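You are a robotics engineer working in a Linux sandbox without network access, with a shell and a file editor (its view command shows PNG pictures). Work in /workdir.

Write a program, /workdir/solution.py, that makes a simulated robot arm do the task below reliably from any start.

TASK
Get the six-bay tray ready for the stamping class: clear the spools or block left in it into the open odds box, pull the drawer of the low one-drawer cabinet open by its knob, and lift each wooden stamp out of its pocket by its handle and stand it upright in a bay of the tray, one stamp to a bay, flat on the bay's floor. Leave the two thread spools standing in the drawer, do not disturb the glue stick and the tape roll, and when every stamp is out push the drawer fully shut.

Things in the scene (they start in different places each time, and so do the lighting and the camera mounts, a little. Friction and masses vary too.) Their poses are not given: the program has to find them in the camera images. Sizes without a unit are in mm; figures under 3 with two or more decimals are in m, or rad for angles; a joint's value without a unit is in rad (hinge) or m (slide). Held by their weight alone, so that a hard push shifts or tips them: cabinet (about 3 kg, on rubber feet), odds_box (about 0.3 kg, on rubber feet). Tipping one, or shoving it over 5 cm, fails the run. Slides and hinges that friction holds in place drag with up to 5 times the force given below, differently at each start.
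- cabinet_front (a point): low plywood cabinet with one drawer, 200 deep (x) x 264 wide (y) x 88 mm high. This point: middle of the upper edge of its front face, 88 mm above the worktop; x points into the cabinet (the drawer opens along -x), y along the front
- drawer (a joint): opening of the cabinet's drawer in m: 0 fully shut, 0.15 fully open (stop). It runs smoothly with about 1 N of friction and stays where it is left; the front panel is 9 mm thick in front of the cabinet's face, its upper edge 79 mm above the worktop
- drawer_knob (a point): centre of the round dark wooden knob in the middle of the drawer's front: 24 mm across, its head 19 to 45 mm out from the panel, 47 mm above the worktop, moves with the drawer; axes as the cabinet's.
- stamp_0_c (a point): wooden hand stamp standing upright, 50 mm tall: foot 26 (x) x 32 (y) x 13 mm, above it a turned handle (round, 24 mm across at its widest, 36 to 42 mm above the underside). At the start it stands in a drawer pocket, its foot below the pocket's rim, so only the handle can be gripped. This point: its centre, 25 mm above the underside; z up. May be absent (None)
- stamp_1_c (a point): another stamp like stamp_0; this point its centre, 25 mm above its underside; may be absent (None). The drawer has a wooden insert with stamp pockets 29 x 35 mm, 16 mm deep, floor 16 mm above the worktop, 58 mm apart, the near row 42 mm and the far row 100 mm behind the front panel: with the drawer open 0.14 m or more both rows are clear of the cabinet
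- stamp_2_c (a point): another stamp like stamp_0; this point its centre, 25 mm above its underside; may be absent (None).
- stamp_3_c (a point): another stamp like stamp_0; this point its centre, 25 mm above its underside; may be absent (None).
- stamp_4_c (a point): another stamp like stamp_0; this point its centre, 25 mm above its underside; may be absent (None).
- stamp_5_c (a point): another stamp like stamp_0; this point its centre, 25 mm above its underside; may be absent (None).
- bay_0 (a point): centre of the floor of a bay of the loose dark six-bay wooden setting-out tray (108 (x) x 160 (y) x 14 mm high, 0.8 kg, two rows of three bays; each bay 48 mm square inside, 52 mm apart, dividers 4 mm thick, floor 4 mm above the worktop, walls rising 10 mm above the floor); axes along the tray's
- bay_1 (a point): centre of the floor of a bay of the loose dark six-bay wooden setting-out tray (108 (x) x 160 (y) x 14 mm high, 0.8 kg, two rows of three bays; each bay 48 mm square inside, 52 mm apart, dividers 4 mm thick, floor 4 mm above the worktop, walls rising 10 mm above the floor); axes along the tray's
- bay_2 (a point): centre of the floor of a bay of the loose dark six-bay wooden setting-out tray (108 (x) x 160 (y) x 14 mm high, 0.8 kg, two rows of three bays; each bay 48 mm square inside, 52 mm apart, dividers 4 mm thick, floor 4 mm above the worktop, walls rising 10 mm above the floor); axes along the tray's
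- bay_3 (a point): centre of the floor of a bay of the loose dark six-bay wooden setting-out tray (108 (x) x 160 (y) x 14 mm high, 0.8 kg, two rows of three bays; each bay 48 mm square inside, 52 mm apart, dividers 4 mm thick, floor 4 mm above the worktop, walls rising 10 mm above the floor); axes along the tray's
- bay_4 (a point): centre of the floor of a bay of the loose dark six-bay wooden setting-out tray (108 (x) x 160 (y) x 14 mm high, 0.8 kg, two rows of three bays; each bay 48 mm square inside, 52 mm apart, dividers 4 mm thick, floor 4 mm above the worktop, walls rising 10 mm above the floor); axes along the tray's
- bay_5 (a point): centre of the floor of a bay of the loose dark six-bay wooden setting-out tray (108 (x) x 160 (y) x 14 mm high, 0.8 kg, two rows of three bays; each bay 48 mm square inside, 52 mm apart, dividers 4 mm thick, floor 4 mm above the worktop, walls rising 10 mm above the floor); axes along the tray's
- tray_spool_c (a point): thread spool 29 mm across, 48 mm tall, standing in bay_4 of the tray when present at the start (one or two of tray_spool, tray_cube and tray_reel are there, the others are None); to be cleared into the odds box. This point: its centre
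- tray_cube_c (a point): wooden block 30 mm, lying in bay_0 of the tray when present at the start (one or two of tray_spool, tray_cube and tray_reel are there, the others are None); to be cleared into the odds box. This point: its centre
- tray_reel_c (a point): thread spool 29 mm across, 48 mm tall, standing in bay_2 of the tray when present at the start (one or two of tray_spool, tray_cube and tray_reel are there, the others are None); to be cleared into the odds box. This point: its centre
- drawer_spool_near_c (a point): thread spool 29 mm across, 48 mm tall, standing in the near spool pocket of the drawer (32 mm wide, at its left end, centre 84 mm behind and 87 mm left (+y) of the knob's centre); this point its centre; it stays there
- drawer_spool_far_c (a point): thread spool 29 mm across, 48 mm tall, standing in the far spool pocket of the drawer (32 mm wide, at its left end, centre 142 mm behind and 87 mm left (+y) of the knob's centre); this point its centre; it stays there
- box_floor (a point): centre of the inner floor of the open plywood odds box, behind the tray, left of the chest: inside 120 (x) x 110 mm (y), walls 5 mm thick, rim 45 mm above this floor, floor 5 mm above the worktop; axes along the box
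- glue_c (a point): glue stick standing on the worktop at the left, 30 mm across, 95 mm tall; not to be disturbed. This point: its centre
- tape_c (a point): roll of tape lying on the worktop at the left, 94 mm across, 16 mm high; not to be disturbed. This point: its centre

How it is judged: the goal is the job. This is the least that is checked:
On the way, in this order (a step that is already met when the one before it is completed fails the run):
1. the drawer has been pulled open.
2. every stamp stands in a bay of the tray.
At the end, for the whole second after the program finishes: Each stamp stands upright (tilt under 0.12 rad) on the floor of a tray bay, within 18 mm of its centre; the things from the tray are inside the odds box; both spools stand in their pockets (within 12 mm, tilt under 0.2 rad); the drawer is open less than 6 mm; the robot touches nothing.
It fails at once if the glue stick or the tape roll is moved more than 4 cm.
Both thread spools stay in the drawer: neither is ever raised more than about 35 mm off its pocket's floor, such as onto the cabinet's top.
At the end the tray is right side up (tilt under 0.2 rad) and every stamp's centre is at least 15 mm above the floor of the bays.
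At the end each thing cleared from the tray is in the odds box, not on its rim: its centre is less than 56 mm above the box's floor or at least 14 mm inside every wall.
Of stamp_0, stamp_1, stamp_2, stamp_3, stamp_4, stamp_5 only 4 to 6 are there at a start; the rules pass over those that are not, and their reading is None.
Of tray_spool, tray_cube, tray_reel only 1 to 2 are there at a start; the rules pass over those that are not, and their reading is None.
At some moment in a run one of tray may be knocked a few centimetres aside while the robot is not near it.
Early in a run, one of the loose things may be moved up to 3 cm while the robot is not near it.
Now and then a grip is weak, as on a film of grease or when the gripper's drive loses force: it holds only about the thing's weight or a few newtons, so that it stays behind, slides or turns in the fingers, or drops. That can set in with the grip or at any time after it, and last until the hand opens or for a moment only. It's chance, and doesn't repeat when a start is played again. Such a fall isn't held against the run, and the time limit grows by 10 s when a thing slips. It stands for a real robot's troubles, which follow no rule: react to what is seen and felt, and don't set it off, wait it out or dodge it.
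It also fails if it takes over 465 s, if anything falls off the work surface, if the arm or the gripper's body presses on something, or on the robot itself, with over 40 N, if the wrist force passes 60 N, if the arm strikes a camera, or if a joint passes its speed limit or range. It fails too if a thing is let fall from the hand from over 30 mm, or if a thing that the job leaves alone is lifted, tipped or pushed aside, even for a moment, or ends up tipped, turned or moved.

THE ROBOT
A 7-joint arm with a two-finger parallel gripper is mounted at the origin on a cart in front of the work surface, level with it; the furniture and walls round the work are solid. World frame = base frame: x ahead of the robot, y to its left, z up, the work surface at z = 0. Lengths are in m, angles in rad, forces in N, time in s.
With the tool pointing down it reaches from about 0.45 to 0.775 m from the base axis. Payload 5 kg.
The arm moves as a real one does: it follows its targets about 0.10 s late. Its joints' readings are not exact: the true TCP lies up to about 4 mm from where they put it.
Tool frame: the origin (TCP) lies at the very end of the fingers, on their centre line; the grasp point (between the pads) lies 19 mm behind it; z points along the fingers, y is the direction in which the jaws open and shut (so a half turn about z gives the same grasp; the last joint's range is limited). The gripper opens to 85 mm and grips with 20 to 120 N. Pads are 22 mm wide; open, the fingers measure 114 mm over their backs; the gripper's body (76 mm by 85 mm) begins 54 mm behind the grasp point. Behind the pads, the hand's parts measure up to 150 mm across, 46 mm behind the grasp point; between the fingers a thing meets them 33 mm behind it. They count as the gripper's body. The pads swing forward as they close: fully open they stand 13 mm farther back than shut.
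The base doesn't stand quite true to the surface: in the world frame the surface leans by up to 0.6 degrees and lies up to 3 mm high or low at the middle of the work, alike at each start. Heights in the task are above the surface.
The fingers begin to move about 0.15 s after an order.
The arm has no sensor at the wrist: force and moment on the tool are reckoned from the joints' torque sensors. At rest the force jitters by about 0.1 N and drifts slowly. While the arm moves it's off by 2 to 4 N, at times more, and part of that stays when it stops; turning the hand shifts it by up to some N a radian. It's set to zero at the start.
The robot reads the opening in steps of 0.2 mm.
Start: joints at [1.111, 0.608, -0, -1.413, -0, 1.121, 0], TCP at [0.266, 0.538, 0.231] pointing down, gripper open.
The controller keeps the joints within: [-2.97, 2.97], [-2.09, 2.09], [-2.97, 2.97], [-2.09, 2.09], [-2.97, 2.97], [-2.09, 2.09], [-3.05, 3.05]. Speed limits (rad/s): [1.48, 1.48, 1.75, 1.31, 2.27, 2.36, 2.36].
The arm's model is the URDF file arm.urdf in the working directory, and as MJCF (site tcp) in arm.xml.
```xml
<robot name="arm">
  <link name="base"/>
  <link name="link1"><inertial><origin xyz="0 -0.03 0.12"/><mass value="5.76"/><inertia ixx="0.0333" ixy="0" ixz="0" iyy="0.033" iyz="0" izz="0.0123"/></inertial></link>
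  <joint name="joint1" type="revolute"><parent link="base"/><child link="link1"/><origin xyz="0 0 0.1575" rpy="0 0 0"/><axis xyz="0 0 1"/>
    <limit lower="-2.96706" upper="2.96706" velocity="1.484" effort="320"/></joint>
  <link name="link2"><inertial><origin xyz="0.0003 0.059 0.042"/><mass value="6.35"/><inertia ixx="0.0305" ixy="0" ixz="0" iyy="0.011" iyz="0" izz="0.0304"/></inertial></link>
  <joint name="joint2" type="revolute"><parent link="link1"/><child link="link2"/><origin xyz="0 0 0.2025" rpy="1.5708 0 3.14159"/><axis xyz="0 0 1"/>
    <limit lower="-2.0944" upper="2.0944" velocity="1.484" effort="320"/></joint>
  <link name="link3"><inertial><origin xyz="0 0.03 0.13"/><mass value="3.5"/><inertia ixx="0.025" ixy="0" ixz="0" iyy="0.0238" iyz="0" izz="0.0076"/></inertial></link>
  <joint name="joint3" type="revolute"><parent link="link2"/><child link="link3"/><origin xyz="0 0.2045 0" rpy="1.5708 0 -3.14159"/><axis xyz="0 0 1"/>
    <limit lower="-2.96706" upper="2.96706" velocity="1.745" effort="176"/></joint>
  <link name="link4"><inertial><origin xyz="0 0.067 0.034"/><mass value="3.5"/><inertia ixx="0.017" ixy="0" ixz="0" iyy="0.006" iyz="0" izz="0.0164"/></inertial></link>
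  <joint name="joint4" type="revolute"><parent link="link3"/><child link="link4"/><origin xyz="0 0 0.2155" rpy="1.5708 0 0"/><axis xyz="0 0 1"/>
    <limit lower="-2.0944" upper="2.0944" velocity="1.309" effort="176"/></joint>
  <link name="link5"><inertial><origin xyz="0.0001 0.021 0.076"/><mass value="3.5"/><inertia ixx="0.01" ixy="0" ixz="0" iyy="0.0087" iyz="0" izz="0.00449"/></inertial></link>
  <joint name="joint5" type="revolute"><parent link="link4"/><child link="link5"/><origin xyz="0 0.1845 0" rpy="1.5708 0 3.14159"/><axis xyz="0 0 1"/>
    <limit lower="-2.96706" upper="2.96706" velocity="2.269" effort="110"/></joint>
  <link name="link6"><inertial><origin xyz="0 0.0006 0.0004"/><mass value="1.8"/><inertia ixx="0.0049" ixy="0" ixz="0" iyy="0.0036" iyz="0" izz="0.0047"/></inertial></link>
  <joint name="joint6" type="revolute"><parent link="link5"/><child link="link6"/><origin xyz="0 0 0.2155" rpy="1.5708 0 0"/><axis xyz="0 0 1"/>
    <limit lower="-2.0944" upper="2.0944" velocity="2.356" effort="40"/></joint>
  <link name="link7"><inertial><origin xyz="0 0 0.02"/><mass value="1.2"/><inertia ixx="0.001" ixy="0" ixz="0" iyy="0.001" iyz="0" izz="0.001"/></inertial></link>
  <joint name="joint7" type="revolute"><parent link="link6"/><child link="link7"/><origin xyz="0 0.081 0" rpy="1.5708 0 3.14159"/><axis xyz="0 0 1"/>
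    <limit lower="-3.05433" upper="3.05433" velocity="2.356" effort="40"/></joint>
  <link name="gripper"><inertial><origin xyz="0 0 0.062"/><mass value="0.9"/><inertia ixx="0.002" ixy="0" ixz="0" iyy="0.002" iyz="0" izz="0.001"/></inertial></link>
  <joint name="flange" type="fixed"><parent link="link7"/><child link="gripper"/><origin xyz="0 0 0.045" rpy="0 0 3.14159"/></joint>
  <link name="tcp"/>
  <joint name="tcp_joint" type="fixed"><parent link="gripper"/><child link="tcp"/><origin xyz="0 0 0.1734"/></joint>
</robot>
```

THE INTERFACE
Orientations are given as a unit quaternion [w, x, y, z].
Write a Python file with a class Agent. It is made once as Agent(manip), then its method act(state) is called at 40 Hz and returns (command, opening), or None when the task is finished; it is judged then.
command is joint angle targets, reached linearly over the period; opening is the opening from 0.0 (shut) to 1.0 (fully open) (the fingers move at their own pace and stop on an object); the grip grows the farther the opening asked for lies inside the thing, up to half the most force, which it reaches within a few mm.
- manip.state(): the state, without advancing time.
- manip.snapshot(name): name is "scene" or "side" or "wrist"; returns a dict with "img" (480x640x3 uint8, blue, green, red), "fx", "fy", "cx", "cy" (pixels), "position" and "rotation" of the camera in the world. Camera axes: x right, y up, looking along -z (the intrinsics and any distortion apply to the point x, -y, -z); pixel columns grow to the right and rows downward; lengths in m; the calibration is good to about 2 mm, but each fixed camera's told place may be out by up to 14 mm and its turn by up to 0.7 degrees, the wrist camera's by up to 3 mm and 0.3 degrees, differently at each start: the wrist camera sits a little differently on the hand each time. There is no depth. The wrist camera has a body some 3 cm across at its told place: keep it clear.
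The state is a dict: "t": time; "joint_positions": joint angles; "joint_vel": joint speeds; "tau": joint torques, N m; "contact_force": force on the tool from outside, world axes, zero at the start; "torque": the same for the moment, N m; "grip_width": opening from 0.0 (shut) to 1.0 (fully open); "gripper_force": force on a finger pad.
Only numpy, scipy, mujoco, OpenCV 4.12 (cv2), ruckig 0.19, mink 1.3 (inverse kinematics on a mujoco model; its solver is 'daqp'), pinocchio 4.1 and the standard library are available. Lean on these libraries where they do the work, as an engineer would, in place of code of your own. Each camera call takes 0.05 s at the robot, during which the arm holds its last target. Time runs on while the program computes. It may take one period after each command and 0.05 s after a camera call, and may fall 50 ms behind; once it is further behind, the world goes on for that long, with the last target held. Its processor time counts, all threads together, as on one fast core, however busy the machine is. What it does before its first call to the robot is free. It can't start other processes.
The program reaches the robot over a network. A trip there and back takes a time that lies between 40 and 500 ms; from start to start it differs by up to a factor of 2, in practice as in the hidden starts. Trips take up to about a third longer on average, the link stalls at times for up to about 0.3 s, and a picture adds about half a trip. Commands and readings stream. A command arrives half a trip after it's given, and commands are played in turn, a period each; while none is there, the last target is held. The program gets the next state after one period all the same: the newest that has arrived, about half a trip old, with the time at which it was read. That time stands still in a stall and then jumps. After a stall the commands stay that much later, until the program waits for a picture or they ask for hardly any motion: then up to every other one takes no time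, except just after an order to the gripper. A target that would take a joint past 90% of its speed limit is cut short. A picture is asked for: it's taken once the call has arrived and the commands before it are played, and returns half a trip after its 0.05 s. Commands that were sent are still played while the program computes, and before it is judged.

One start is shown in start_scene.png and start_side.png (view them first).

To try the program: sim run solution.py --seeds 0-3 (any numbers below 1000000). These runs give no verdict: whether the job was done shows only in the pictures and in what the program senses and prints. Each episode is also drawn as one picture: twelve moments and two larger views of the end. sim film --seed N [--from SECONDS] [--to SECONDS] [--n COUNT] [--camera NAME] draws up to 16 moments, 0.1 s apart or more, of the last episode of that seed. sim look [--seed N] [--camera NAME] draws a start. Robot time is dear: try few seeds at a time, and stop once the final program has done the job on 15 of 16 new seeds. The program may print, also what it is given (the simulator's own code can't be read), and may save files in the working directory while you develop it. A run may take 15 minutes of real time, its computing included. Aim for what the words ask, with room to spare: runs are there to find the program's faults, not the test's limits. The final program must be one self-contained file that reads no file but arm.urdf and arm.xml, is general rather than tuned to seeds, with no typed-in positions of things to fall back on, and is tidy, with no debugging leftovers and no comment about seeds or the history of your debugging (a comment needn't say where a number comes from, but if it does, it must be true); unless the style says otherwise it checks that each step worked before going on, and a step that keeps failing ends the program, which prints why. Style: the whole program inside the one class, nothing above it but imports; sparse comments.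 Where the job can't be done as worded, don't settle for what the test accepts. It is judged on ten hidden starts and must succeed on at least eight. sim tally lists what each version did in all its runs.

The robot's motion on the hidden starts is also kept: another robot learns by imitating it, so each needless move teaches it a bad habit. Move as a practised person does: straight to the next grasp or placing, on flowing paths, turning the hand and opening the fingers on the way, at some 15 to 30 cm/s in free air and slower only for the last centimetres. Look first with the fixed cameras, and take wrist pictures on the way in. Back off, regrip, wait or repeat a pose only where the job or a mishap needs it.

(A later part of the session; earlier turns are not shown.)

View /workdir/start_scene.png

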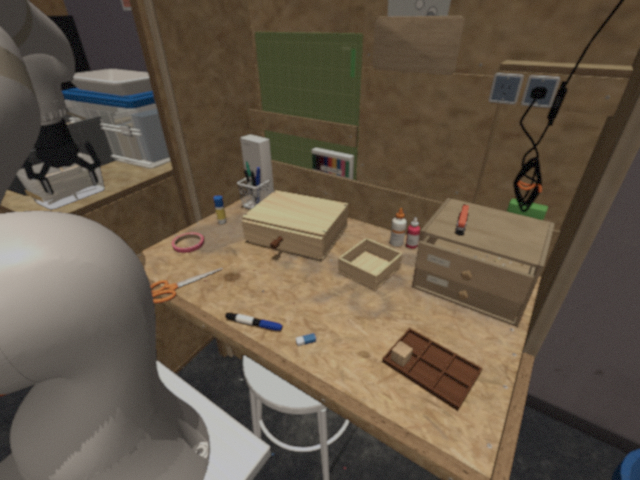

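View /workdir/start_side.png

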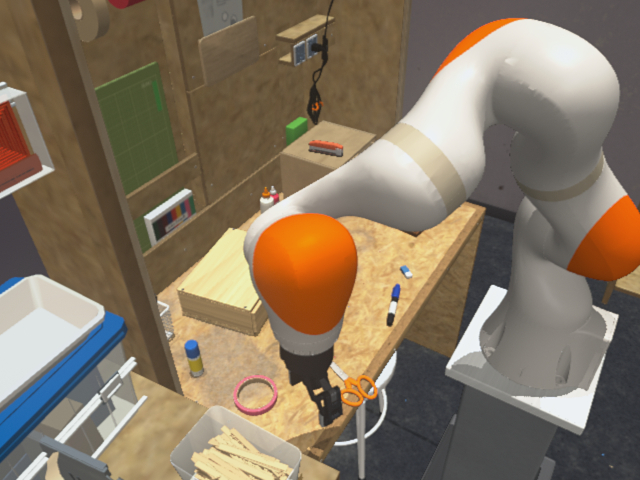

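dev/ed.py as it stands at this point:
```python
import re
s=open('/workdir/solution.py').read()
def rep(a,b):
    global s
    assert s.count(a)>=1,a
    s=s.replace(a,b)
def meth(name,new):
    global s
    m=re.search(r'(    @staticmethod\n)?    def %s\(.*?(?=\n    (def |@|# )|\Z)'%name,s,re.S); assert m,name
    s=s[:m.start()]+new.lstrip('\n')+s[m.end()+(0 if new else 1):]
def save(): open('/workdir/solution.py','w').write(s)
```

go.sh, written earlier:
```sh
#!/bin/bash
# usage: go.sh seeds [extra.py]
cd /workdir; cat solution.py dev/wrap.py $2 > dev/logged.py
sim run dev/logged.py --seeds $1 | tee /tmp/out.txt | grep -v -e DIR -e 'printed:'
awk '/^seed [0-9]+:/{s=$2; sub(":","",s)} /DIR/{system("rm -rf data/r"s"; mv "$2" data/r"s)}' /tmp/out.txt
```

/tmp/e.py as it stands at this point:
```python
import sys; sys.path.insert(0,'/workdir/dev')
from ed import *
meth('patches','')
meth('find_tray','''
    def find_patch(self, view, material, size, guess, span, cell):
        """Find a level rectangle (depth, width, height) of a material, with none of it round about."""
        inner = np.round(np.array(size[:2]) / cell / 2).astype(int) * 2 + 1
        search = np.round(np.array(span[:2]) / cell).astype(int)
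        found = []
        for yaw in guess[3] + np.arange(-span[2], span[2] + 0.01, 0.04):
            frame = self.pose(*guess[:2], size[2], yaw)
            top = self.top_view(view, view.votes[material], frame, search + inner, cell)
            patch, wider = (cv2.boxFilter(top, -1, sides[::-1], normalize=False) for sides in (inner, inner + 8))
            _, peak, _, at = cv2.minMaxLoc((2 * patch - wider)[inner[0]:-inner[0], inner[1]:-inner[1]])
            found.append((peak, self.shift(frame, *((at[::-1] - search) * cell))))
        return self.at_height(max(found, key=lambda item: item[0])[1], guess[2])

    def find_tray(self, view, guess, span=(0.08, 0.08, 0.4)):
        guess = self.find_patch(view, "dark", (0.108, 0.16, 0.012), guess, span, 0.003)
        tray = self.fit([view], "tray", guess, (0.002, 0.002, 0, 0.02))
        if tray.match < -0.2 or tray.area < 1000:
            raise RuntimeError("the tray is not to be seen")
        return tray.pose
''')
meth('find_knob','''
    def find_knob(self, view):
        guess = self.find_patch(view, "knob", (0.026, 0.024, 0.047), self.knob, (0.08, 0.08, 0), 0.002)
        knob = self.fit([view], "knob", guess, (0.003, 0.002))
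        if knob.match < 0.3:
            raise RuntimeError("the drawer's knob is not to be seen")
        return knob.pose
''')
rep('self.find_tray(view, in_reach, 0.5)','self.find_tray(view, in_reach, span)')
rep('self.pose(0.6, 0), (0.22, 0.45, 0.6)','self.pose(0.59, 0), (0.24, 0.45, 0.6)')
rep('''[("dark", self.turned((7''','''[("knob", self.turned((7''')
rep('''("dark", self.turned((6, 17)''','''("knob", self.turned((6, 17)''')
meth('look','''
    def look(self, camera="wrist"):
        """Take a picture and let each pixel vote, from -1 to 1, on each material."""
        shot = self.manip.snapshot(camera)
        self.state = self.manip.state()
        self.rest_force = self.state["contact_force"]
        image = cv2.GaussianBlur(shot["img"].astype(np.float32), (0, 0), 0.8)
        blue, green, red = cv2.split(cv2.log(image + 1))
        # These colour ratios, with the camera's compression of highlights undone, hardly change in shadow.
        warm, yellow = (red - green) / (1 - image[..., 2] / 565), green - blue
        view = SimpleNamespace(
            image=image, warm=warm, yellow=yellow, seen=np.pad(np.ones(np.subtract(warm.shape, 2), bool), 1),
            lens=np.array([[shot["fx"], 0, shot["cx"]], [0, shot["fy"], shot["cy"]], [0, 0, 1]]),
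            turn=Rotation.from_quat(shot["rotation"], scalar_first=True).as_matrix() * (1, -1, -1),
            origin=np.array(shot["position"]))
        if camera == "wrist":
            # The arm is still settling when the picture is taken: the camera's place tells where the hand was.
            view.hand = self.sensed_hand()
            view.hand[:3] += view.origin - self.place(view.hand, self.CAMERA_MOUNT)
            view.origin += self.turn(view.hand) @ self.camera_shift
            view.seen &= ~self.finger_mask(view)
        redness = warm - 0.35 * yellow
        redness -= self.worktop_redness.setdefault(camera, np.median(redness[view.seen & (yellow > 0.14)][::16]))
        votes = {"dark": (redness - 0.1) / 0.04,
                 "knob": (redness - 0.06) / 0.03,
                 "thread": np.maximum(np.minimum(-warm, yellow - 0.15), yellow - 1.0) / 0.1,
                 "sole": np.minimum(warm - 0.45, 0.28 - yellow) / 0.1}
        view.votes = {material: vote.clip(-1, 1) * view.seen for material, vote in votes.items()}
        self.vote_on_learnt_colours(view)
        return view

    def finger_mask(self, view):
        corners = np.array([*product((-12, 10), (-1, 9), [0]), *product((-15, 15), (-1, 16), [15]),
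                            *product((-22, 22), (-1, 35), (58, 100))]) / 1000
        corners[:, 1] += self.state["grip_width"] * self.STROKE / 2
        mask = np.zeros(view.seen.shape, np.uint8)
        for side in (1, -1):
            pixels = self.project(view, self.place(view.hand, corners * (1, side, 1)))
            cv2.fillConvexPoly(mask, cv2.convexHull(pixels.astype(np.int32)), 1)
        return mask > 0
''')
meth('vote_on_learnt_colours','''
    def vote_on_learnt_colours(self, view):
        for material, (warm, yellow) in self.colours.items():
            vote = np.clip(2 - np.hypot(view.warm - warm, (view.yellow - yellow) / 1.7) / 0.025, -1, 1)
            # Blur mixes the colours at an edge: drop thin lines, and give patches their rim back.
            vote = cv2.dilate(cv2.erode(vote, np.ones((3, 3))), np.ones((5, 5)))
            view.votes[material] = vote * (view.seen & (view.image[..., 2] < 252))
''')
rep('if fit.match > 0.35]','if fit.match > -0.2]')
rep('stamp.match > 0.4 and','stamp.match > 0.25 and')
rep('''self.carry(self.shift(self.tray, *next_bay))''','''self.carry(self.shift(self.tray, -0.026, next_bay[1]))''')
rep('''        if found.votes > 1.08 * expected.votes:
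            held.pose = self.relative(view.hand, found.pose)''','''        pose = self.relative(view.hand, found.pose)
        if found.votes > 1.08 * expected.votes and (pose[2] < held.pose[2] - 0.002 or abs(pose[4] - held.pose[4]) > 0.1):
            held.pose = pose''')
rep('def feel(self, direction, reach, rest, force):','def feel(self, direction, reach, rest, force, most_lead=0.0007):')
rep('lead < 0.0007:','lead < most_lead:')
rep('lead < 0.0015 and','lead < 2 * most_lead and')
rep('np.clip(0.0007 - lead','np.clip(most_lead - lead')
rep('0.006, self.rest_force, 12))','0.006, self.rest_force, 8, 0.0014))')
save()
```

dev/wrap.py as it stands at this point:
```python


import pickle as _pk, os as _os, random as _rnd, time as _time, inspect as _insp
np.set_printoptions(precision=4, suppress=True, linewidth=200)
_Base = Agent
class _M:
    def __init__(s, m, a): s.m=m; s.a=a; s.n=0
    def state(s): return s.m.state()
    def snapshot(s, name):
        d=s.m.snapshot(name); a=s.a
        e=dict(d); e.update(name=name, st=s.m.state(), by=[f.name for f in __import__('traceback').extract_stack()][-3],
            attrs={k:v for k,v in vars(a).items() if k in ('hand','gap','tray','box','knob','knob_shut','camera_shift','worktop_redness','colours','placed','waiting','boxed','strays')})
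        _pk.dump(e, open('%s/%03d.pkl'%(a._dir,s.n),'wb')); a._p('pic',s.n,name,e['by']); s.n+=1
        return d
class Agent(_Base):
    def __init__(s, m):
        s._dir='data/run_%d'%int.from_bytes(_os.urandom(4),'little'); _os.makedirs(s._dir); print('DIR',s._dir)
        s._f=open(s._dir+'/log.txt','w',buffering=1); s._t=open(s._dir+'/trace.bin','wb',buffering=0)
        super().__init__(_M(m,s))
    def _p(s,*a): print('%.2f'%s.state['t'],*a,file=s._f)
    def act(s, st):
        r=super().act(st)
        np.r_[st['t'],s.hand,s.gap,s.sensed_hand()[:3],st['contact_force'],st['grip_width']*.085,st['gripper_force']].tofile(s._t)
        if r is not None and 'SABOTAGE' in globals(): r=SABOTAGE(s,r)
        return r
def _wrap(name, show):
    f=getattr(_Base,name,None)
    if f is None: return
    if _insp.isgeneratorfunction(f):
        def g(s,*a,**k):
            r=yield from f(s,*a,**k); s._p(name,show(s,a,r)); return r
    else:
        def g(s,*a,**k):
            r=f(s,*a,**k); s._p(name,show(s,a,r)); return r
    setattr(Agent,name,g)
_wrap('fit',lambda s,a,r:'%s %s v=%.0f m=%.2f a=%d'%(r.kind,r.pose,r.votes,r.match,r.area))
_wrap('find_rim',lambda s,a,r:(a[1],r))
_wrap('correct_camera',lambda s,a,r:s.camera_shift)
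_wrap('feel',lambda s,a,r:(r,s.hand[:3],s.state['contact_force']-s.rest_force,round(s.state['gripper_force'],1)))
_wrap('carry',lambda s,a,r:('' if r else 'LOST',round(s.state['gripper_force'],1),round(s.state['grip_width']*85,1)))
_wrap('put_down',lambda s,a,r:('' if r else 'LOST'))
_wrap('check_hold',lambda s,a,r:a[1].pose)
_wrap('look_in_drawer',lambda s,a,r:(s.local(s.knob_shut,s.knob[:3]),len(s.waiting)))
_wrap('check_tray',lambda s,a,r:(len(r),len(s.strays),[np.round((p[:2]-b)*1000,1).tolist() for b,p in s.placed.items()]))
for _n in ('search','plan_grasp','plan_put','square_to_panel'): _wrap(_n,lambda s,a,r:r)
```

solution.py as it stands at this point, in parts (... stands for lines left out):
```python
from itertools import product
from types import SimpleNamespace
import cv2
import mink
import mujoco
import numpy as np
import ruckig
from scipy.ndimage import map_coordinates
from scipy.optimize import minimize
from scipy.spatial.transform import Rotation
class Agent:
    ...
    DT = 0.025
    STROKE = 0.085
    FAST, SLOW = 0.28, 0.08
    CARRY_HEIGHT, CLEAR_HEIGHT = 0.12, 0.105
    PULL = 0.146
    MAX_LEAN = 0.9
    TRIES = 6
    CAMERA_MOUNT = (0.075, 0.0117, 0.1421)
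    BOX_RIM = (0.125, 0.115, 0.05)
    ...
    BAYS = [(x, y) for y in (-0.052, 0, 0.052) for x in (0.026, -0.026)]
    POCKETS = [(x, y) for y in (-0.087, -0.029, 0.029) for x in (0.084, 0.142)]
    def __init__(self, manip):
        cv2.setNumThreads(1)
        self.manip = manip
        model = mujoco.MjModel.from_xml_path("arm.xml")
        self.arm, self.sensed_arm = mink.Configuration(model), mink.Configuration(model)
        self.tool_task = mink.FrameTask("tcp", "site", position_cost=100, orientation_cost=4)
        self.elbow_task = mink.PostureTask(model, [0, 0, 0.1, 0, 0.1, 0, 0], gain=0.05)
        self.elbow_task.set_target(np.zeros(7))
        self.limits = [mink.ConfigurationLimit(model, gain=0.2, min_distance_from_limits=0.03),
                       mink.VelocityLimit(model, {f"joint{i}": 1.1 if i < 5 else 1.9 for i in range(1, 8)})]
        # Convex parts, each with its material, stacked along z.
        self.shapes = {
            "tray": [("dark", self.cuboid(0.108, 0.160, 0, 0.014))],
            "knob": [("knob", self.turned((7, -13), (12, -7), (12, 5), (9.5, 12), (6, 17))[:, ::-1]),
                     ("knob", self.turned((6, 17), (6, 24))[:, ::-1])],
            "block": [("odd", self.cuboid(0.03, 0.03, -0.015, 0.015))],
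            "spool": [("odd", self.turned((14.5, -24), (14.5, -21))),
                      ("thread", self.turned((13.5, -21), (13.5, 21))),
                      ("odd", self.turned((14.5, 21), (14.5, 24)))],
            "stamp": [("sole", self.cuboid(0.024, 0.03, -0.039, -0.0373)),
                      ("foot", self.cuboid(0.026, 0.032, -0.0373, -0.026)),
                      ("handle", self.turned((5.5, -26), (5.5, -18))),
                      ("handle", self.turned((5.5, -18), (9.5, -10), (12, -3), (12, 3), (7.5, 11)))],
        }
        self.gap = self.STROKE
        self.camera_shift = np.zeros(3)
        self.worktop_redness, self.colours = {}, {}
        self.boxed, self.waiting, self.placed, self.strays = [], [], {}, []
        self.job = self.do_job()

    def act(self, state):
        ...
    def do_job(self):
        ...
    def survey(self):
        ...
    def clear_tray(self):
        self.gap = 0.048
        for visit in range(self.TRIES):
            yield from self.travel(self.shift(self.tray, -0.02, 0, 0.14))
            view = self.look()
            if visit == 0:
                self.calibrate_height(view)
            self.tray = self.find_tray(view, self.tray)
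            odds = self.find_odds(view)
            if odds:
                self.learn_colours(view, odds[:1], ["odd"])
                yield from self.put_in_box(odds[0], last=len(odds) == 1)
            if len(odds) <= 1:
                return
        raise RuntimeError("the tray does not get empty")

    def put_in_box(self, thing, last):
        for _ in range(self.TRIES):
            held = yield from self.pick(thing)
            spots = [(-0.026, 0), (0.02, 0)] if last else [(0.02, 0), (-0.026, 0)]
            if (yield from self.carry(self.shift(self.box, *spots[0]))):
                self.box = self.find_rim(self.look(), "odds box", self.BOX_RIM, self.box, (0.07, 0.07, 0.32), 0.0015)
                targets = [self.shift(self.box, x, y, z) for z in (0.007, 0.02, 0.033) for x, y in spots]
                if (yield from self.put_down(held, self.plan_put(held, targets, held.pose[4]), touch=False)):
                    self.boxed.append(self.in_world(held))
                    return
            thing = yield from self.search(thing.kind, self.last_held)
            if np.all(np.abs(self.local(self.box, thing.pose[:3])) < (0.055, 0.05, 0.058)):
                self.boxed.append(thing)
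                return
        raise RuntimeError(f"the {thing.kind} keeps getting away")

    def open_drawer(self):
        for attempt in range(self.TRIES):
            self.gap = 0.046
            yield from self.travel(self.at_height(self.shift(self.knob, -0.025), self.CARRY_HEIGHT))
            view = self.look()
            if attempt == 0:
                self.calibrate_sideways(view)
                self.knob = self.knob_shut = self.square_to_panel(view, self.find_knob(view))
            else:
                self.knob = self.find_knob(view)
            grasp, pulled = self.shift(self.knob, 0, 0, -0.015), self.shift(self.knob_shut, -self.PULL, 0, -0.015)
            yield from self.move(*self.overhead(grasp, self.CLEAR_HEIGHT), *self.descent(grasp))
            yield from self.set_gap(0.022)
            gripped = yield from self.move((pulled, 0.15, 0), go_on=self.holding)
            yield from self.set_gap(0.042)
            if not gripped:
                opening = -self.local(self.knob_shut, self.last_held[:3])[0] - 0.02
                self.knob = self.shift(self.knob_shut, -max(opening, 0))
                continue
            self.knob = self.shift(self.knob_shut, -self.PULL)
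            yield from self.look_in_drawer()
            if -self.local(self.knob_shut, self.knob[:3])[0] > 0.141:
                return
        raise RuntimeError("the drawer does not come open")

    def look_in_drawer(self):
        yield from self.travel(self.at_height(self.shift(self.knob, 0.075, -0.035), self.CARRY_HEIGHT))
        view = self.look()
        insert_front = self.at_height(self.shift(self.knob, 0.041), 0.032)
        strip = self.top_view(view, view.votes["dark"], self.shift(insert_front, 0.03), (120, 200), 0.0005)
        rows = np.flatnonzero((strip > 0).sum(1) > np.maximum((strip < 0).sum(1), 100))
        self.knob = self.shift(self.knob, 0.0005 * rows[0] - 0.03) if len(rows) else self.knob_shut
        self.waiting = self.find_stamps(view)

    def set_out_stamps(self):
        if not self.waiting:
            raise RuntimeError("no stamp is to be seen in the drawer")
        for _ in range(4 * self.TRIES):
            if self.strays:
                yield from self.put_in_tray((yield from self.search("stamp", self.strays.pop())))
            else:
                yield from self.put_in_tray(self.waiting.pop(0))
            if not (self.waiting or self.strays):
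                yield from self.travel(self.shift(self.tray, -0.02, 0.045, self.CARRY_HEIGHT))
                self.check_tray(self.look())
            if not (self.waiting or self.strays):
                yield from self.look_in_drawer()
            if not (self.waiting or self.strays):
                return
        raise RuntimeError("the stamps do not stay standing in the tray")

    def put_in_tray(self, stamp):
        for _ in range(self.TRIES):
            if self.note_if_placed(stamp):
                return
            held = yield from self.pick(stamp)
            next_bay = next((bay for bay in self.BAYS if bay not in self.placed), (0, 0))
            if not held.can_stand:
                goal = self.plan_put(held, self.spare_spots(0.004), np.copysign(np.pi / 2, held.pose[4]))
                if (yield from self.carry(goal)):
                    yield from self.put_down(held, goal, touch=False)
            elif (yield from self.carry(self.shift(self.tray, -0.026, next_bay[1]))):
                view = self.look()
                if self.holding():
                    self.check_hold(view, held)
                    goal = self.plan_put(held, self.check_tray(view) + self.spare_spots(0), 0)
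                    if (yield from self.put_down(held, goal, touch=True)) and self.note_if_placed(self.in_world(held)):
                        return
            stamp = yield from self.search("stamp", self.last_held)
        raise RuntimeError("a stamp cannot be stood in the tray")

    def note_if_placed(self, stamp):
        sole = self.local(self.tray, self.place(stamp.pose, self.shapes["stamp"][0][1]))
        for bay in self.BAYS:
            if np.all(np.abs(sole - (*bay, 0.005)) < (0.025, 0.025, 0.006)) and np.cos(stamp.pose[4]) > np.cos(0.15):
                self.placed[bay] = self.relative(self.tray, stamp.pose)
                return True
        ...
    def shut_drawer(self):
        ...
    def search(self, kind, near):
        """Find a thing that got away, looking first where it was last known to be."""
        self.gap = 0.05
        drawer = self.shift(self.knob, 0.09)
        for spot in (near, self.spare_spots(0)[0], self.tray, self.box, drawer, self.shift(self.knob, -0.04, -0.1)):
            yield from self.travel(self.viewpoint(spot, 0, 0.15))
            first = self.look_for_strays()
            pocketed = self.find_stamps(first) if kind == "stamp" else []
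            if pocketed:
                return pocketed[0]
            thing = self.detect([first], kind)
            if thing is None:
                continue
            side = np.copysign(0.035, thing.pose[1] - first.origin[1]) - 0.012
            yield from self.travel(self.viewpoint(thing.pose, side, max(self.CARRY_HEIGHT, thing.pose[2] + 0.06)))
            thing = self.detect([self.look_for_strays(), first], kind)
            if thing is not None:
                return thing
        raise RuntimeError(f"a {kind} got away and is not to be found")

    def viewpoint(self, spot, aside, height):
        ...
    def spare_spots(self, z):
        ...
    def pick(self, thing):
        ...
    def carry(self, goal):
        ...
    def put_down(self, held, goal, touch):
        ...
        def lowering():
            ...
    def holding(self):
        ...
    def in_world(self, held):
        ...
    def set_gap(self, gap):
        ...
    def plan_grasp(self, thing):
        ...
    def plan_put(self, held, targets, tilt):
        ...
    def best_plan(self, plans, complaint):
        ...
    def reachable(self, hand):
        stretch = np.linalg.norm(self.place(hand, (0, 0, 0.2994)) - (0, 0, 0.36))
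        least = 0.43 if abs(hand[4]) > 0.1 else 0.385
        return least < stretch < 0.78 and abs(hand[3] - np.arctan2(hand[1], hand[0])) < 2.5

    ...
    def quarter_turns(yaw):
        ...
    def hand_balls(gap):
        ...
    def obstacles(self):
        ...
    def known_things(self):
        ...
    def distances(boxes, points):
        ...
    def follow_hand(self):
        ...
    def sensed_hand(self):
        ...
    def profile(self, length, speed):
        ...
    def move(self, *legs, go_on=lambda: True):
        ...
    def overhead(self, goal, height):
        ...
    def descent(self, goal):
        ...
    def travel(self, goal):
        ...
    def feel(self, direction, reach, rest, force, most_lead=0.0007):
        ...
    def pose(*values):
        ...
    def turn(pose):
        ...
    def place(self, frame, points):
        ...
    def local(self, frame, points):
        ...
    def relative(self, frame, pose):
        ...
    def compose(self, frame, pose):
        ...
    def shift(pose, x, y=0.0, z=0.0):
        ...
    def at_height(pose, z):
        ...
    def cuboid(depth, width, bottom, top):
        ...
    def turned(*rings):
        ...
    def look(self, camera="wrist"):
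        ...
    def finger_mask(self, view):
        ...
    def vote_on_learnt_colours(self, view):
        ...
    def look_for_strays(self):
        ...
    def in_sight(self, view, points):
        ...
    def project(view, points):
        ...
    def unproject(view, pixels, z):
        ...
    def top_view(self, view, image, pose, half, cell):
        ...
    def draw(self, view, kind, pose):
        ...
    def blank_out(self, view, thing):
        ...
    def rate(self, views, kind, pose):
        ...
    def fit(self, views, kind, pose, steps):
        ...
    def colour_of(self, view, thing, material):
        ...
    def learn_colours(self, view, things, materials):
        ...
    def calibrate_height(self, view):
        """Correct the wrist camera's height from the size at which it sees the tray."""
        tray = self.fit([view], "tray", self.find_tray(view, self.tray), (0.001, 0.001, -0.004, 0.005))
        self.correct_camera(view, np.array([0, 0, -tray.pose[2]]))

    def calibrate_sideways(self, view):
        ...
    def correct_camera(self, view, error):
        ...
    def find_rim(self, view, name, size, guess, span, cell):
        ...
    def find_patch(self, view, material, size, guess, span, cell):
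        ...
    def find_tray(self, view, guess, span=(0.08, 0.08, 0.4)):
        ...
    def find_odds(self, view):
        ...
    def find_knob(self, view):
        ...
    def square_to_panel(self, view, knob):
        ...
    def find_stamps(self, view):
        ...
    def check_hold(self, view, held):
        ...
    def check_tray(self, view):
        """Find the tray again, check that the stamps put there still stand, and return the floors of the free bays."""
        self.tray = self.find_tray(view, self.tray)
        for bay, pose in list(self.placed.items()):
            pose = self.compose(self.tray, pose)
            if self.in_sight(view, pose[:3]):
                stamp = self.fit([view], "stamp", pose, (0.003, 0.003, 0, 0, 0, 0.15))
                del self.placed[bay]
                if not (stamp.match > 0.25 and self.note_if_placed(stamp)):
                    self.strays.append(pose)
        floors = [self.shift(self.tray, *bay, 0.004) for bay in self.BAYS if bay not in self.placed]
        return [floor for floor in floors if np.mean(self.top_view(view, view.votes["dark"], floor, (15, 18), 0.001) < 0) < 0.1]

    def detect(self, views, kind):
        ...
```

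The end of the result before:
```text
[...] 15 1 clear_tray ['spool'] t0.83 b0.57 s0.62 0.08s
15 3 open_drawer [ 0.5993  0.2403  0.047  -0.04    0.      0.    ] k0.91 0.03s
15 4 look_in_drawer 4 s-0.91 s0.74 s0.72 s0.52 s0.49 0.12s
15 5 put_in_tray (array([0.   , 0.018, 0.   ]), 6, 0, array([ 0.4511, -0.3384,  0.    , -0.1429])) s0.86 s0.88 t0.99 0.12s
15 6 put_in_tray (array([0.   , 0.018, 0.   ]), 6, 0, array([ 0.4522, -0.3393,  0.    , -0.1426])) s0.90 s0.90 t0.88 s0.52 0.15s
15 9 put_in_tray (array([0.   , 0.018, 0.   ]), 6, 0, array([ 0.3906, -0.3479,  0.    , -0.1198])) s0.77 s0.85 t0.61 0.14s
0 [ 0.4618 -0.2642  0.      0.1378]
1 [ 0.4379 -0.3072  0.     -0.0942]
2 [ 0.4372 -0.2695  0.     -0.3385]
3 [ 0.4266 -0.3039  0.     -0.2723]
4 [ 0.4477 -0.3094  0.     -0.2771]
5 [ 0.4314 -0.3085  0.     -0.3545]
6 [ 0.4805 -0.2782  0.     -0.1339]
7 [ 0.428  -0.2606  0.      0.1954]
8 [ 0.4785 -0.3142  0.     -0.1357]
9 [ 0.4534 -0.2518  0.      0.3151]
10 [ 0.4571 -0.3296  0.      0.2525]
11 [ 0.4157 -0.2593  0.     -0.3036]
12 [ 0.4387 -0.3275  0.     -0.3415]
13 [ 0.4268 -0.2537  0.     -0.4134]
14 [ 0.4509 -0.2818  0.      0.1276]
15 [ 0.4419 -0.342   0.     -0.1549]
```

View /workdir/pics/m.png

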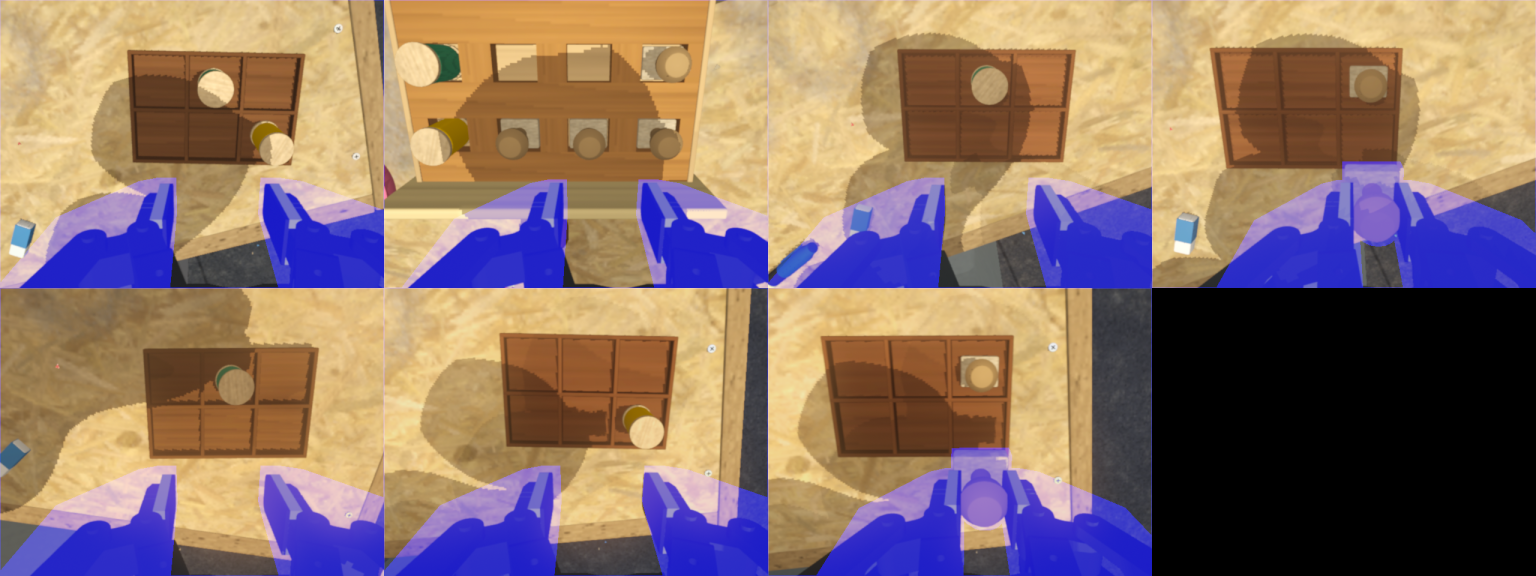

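```bash
cd /workdir; cat > /tmp/e.py <<'E'
import sys; sys.path.insert(0,'/workdir/dev')
from ed import *
rep('min_distance_from_limits=0.03','min_distance_from_limits=0.015')
rep('else 0.385','else 0.365')
rep('span=(0.08, 0.08, 0.4)','span=(0.1, 0.1, 0.4)')
rep('''            yield from self.travel(self.shift(self.tray, -0.02, 0, 0.14))
            view = self.look()
            if visit == 0:
                self.calibrate_height(view)
            self.tray = self.find_tray(view, self.tray)
''','''            view = yield from self.look_at_tray(0, 0.14)
            if visit == 0:
                self.calibrate_height(view)
''')
rep('''np.array([0, 0, -tray.pose[2]]))
''','''np.array([0, 0, -tray.pose[2]]))
        self.tray = self.at_height(tray.pose, 0)
''')
rep('self.find_tray(view, self.tray), (0.001','self.tray, (0.001')
rep('''    def put_in_box(''','''    def look_at_tray(self, y, height, held=None):
        """Picture the whole tray, following it if it was knocked aside; None if the held stamp is lost on the way."""
        for _ in range(3):
            if not (yield from self.travel(self.shift(self.tray, -0.026, y), height, held)):
                return None
            view = self.look()
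            if held:
                self.check_hold(view, held)
            self.tray = self.find_tray(view, self.tray)
            if self.in_sight(view, self.place(self.tray, self.cuboid(0.09, 0.14, 0, 0.014))):
                return view
        raise RuntimeError("the tray does not come into full view")

    def put_in_box(''')
rep('self.carry(self.shift(self.box, *spots[0]))','self.travel(self.shift(self.box, -0.026), self.CARRY_HEIGHT, held)')
rep('''                yield from self.travel(self.shift(self.tray, -0.02, 0.045, self.CARRY_HEIGHT))
                self.check_tray(self.look())
''','''                self.check_tray((yield from self.look_at_tray(0.052, self.CARRY_HEIGHT)))
''')
meth('put_in_tray','''
    def put_in_tray(self, stamp):
        for _ in range(self.TRIES):
            if self.note_if_placed(stamp):
                return
            held = yield from self.pick(stamp)
            if held.can_stand:
                column = next((y for x, y in self.BAYS if (x, y) not in self.placed), 0)
                view = yield from self.look_at_tray(column, self.CARRY_HEIGHT, held)
                if view and self.holding():
                    goal = self.plan_put(held, self.check_tray(view) + self.spare_spots(0), 0)
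                    if (yield from self.put_down(held, goal, touch=True)) and self.note_if_placed(self.in_world(held)):
                        return
            else:
                # Lay it where there is room to take it by the handle with the hand leaning.
                goal = self.plan_put(held, self.spare_spots(0.004), np.copysign(np.pi / 2, held.pose[4]))
                if (yield from self.travel(goal, self.CARRY_HEIGHT, held)):
                    yield from self.put_down(held, goal, touch=False)
            stamp = yield from self.search("stamp", self.last_held)
        raise RuntimeError("a stamp cannot be stood in the tray")
''')
meth('carry','')
meth('viewpoint','')
meth('travel','''
    def travel(self, goal, height, held=None):
        # Close to the base, the hand can only point straight down higher up.
        height = max(height, 0.06 + np.sqrt(max(0, 0.42 ** 2 - goal[:2] @ goal[:2])))
        return (yield from self.move(*self.overhead(goal, height), go_on=lambda: not held or self.holding()))
''')
rep('self.travel(self.at_height(self.shift(self.knob, -0.025), self.CARRY_HEIGHT))','self.travel(self.shift(self.knob, -0.025), self.CARRY_HEIGHT)')
rep('self.travel(self.at_height(self.shift(self.knob, 0.075, -0.035), self.CARRY_HEIGHT))','self.travel(self.shift(self.knob, 0.075, -0.035), self.CARRY_HEIGHT)')
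rep('self.travel(self.viewpoint(spot, 0, 0.15))','self.travel(self.pose(spot[0] - 0.025, spot[1]), 0.15)')
rep('self.travel(self.viewpoint(thing.pose, side, max(self.CARRY_HEIGHT, thing.pose[2] + 0.06)))','self.travel(self.pose(thing.pose[0] - 0.025, thing.pose[1] + side), self.CARRY_HEIGHT)')
rep('''        """Find the tray again, check that the stamps put there still stand, and return the floors of the free bays."""
        self.tray = self.find_tray(view, self.tray)
''','''        """Check that the stamps put in the tray still stand there, and return the floors of the free bays."""
''')
save()
E
python /tmp/e.py; sed -i "s/_wrap('carry'/_wrap('travel'/" dev/wrap.py; time dev/go.sh 14-17; for s in 14 15 16 17; do echo == $s; grep -e feel -e LOST -e check_ -e look_in_drawer\  -e search -e correct data/r$s/log.txt | cut -c1-150; done
```

```text
seed 14: ran (142.71 s, 7.13 s of it while the program computed)
  peaks (forces smoothed over 0.04 s; joint_speed as a share of its limit): {'wrist_N': 43.42, 'joint_speed': 0.57}
    Giving up: a stamp cannot be stood in the tray
seed 15: ran (71.03 s, 0.97 s of it while the program computed)
  peaks (forces smoothed over 0.04 s; joint_speed as a share of its limit): {'wrist_N': 24.36, 'joint_speed': 0.51}
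    Done: 1 in the odds box, 4 stamps in the tray, drawer shut.
seed 16: ran (64.78 s, 0.82 s of it while the program computed)
  peaks (forces smoothed over 0.04 s; joint_speed as a share of its limit): {'wrist_N': 17.67, 'joint_speed': 0.49}
    Done: 1 in the odds box, 4 stamps in the tray, drawer shut.
seed 17: ran (77.48 s, 0.96 s of it while the program computed)
  peaks (forces smoothed over 0.04 s; joint_speed as a share of its limit): {'wrist_N': 18.16, 'joint_speed': 0.53}
    Done: 2 in the odds box, 4 stamps in the tray, drawer shut.
seed 14 drawn, picture: /workdir/pics/film_33_14.png
seed 15 drawn, picture: /workdir/pics/film_33_15.png
seed 16 drawn, picture: /workdir/pics/film_33_16.png
seed 17 drawn, picture: /workdir/pics/film_33_17.png
4 run
== 14
5.04 correct_camera [-0.      0.      0.0042]
13.60 correct_camera [0.0044 0.0009 0.0042]
18.67 look_in_drawer (array([-0.145, -0.   ,  0.   ]), 5)
23.59 check_hold [0.    0.    0.018 0.    0.    0.   ]
23.59 check_tray (6, 0, [])
25.65 feel (True, array([ 0.4898, -0.3457,  0.0249]), array([-2.8476,  0.0215, 10.4527]), 11.9)
32.71 check_hold [0.    0.    0.018 0.    0.    0.   ]
32.71 check_tray (5, 0, [[1.2, 2.0]])
34.64 feel (True, array([ 0.4489, -0.3928,  0.025 ]), array([-0.2516, -0.4306, 12.7324]), 12.0)
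41.92 check_hold [0.    0.    0.018 0.    0.    0.   ]
41.92 check_tray (4, 0, [[1.1, 1.5], [-1.1, -1.0]])
44.05 feel (True, array([ 0.4832, -0.2817,  0.0248]), array([-1.3218, -0.0012,  7.1258]), 11.8)
51.33 check_hold [0.    0.    0.018 0.    0.    0.   ]
51.33 check_tray (3, 0, [[1.2, 1.8], [-1.0, -1.0], [1.6, 0.5]])
53.34 feel (True, array([ 0.4321, -0.2901,  0.0249]), array([-2.7861, -0.1302,  9.3878]), 11.9)
60.89 check_hold [-0.    -0.     0.018  0.     0.     0.   ]
60.89 check_tray (2, 0, [[1.0, 1.8], [-1.4, -0.8], [1.5, 0.3], [-0.0, 1.2]])
64.40 feel (True, array([ 0.4908, -0.1186,  0.0207]), array([ 0.4008, -1.4216,  5.9404]), 11.8)
69.26 search namespace(kind='stamp', pose=array([ 0.4911, -0.1147,  0.0359,  2.826 ,  0.4781,  2.5678]), votes=np.float32(6020.5303), area=np.int64(88
74.67 check_hold [-0.0002  0.0006  0.0229  0.      0.1578 -1.3603]
74.67 check_tray (2, 0, [[1.1, 1.6], [-1.1, -1.0], [1.5, 0.6], [0.3, 0.8]])
78.59 feel (True, array([ 0.4893, -0.1221,  0.0164]), array([-4.2993,  0.4037, 23.8324]), 12.6)
84.11 search namespace(kind='stamp', pose=array([ 0.4913, -0.1183,  0.0401,  3.1469,  0.4154,  0.0609]), votes=np.float32(6760.1465), area=np.int64(87
89.33 check_hold [0.001  0.0014 0.024  0.     0.1672 3.0854]
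89.33 check_tray (2, 0, [[0.9, 1.7], [-1.4, -0.9], [1.1, 0.7], [-0.1, 0.9]])
93.09 feel (True, array([ 0.4896, -0.1216,  0.0152]), array([-2.6955, -1.2607, 25.209 ]), 12.8)
98.32 search namespace(kind='stamp', pose=array([ 0.4903, -0.1163,  0.0382,  3.0657,  0.4652,  0.1284]), votes=np.float32(6114.4785), area=np.int64(88
103.62 check_hold [ 0.0037  0.003   0.0282  0.      0.143  -3.0952]
103.62 check_tray (2, 0, [[1.0, 1.9], [-1.4, -0.9], [1.1, 0.6], [-0.2, 1.0]])
107.47 feel (True, array([ 0.4879, -0.1187,  0.0105]), array([-6.5436,  2.9302, 40.8752]), 21.7)
112.70 search namespace(kind='stamp', pose=array([ 0.4814, -0.1128,  0.0414,  2.5024,  0.048 ,  0.9069]), votes=np.float32(5942.3545), area=np.int64(6
117.62 check_hold [-0.     -0.      0.018   0.     -0.0296 -3.1416]
117.62 check_tray (2, 0, [[1.0, 1.8], [-1.1, -0.9], [1.6, 0.6], [0.5, 1.0]])
121.14 feel (True, array([ 0.4906, -0.118 ,  0.021 ]), array([-4.6984, -0.7656, 24.7833]), 12.4)
126.03 search namespace(kind='stamp', pose=array([ 0.4911, -0.1161,  0.0365,  2.9675,  0.5231,  0.5018]), votes=np.float32(6082.911), area=np.int64(90
131.28 check_hold [ 0.0008  0.0012  0.0244  0.      0.109  -2.9773]
131.28 check_tray (2, 0, [[1.1, 1.7], [-1.1, -1.1], [1.4, 0.3], [0.0, 0.8]])
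135.10 feel (True, array([ 0.4893, -0.1201,  0.0146]), array([-4.5435,  0.0529, 23.9841]), 12.7)
140.53 search namespace(kind='stamp', pose=array([ 0.4914, -0.117 ,  0.0407,  3.0719,  0.3808,  0.0838]), votes=np.float32(6769.9307), area=np.int64(8
== 15
5.47 correct_camera [-0.      0.      0.0023]
14.45 correct_camera [ 0.0025 -0.0024  0.0023]
19.52 look_in_drawer (array([-0.145, -0.   ,  0.   ]), 4)
25.02 check_hold [0.    0.    0.018 0.    0.    0.   ]
25.02 check_tray (6, 0, [])
27.07 feel (True, array([ 0.4707, -0.3946,  0.025 ]), array([-1.6345,  0.9331, 11.1984]), 12.0)
35.17 check_hold [0.    0.    0.018 0.    0.    0.   ]
36.64 check_hold [0.    0.    0.018 0.    0.    0.   ]
36.64 check_tray (5, 0, [[-1.6, 0.4]])
38.18 feel (True, array([ 0.3562, -0.3988,  0.025 ]), array([-0.4256,  2.1325, 15.5629]), 12.1)
46.34 check_hold [ 0.    -0.     0.018  0.     0.     0.   ]
46.34 check_tray (4, 0, [[-1.9, -0.6], [-0.9, -0.5]])
48.53 feel (True, array([ 0.4199, -0.3023,  0.025 ]), array([-3.0919, -4.7994, 25.343 ]), 12.3)
56.77 check_hold [ 0.     0.     0.018  0.     0.    -0.   ]
56.77 check_tray (3, 0, [[-1.8, -0.5], [-1.0, -0.8], [-0.7, -0.7]])
58.83 feel (True, array([ 0.3684, -0.2962,  0.025 ]), array([ 1.2316,  1.167 , 11.1804]), 11.3)
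60.60 check_tray (2, 0, [[-1.9, -1.1], [-1.0, -1.5], [-0.6, -1.5], [-2.9, -0.1]])
63.81 look_in_drawer (array([-0.1455, -0.    ,  0.    ]), 0)
67.83 feel (True, array([0.5782, 0.239 , 0.032 ]), array([-8.2846,  5.8346, -0.1166]), 2.9)
== 16
4.92 correct_camera [-0.      0.      0.0017]
13.31 correct_camera [ 0.0042 -0.0002  0.0017]
18.26 look_in_drawer (array([-0.145, -0.   ,  0.   ]), 4)
23.23 check_hold [-0.    -0.     0.018  0.     0.    -0.   ]
23.23 check_tray (6, 0, [])
25.08 feel (True, array([ 0.4933, -0.3949,  0.0249]), array([-1.5342, -0.6502,  7.5154]), 11.9)
32.62 check_hold [-0.    -0.     0.018  0.     0.    -0.   ]
32.62 check_tray (5, 0, [[1.0, -1.0]])
34.13 feel (True, array([ 0.4431, -0.4083,  0.025 ]), array([-1.3974,  1.8064,  9.4644]), 11.9)
42.00 check_hold [ 0.     0.     0.018  0.     0.    -0.   ]
42.00 check_tray (4, 0, [[1.1, -1.9], [-0.1, -0.7]])
44.03 feel (True, array([ 0.4656, -0.2948,  0.0248]), array([-0.2127,  0.8159,  7.2397]), 11.8)
51.69 check_hold [-0.     0.     0.018  0.     0.    -0.   ]
51.69 check_tray (3, 0, [[1.1, -2.0], [-0.4, -0.9], [-0.4, -0.3]])
53.67 feel (True, array([ 0.4154, -0.3084,  0.025 ]), array([-3.262 ,  1.9522, 15.0427]), 12.1)
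55.17 check_tray (2, 0, [[1.1, -2.4], [-0.2, -1.3], [-0.2, -1.0], [-1.7, -0.0]])
58.00 look_in_drawer (array([-0.145, -0.   ,  0.   ]), 0)
61.83 feel (True, array([0.5694, 0.1906, 0.032 ]), array([-9.4466,  3.9698,  3.732 ]), 4.6)
== 17
5.19 correct_camera [-0.      0.      0.0018]
22.93 correct_camera [ 0.0007 -0.0002  0.0018]
28.02 look_in_drawer (array([-0.145, -0.   ,  0.   ]), 4)
33.07 check_hold [-0.    -0.     0.018  0.     0.     0.   ]
34.48 check_hold [-0.    -0.     0.018  0.     0.     0.   ]
34.48 check_tray (6, 0, [])
36.67 feel (True, array([ 0.4346, -0.4065,  0.025 ]), array([-2.0288,  2.1445, 15.2742]), 12.1)
44.30 check_hold [-0.    -0.     0.018  0.     0.     0.   ]
44.30 check_tray (5, 0, [[1.9, -1.3]])
45.88 feel (True, array([ 0.3824, -0.4099,  0.025 ]), array([-1.2761, -0.9565,  4.5269]), 10.2)
53.67 check_hold [-0.     0.     0.018  0.     0.     0.   ]
53.67 check_tray (4, 0, [[1.6, -2.1], [-0.2, -1.0]])
55.85 feel (True, array([ 0.4268, -0.3029,  0.025 ]), array([-0.8354, -1.7617,  4.7058]), 11.9)
63.50 check_hold [0.    0.    0.018 0.    0.    0.   ]
63.50 check_tray (3, 0, [[1.9, -2.0], [0.0, -1.0], [0.1, -0.1]])
65.53 feel (True, array([ 0.3749, -0.3065,  0.025 ]), array([-0.1302,  0.4477,  5.6512]), 11.9)
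67.30 check_tray (2, 0, [[1.6, -2.7], [-0.1, -1.6], [-0.1, -0.9], [-0.6, 0.0]])
70.20 look_in_drawer (array([-0.145, -0.   ,  0.   ]), 0)
74.28 feel (True, array([0.5887, 0.1653, 0.032 ]), array([-8.3786,  3.7925,  2.6183]), 4.4)

real	5m52.977s
user	0m0.067s
sys	0m0.054s
```

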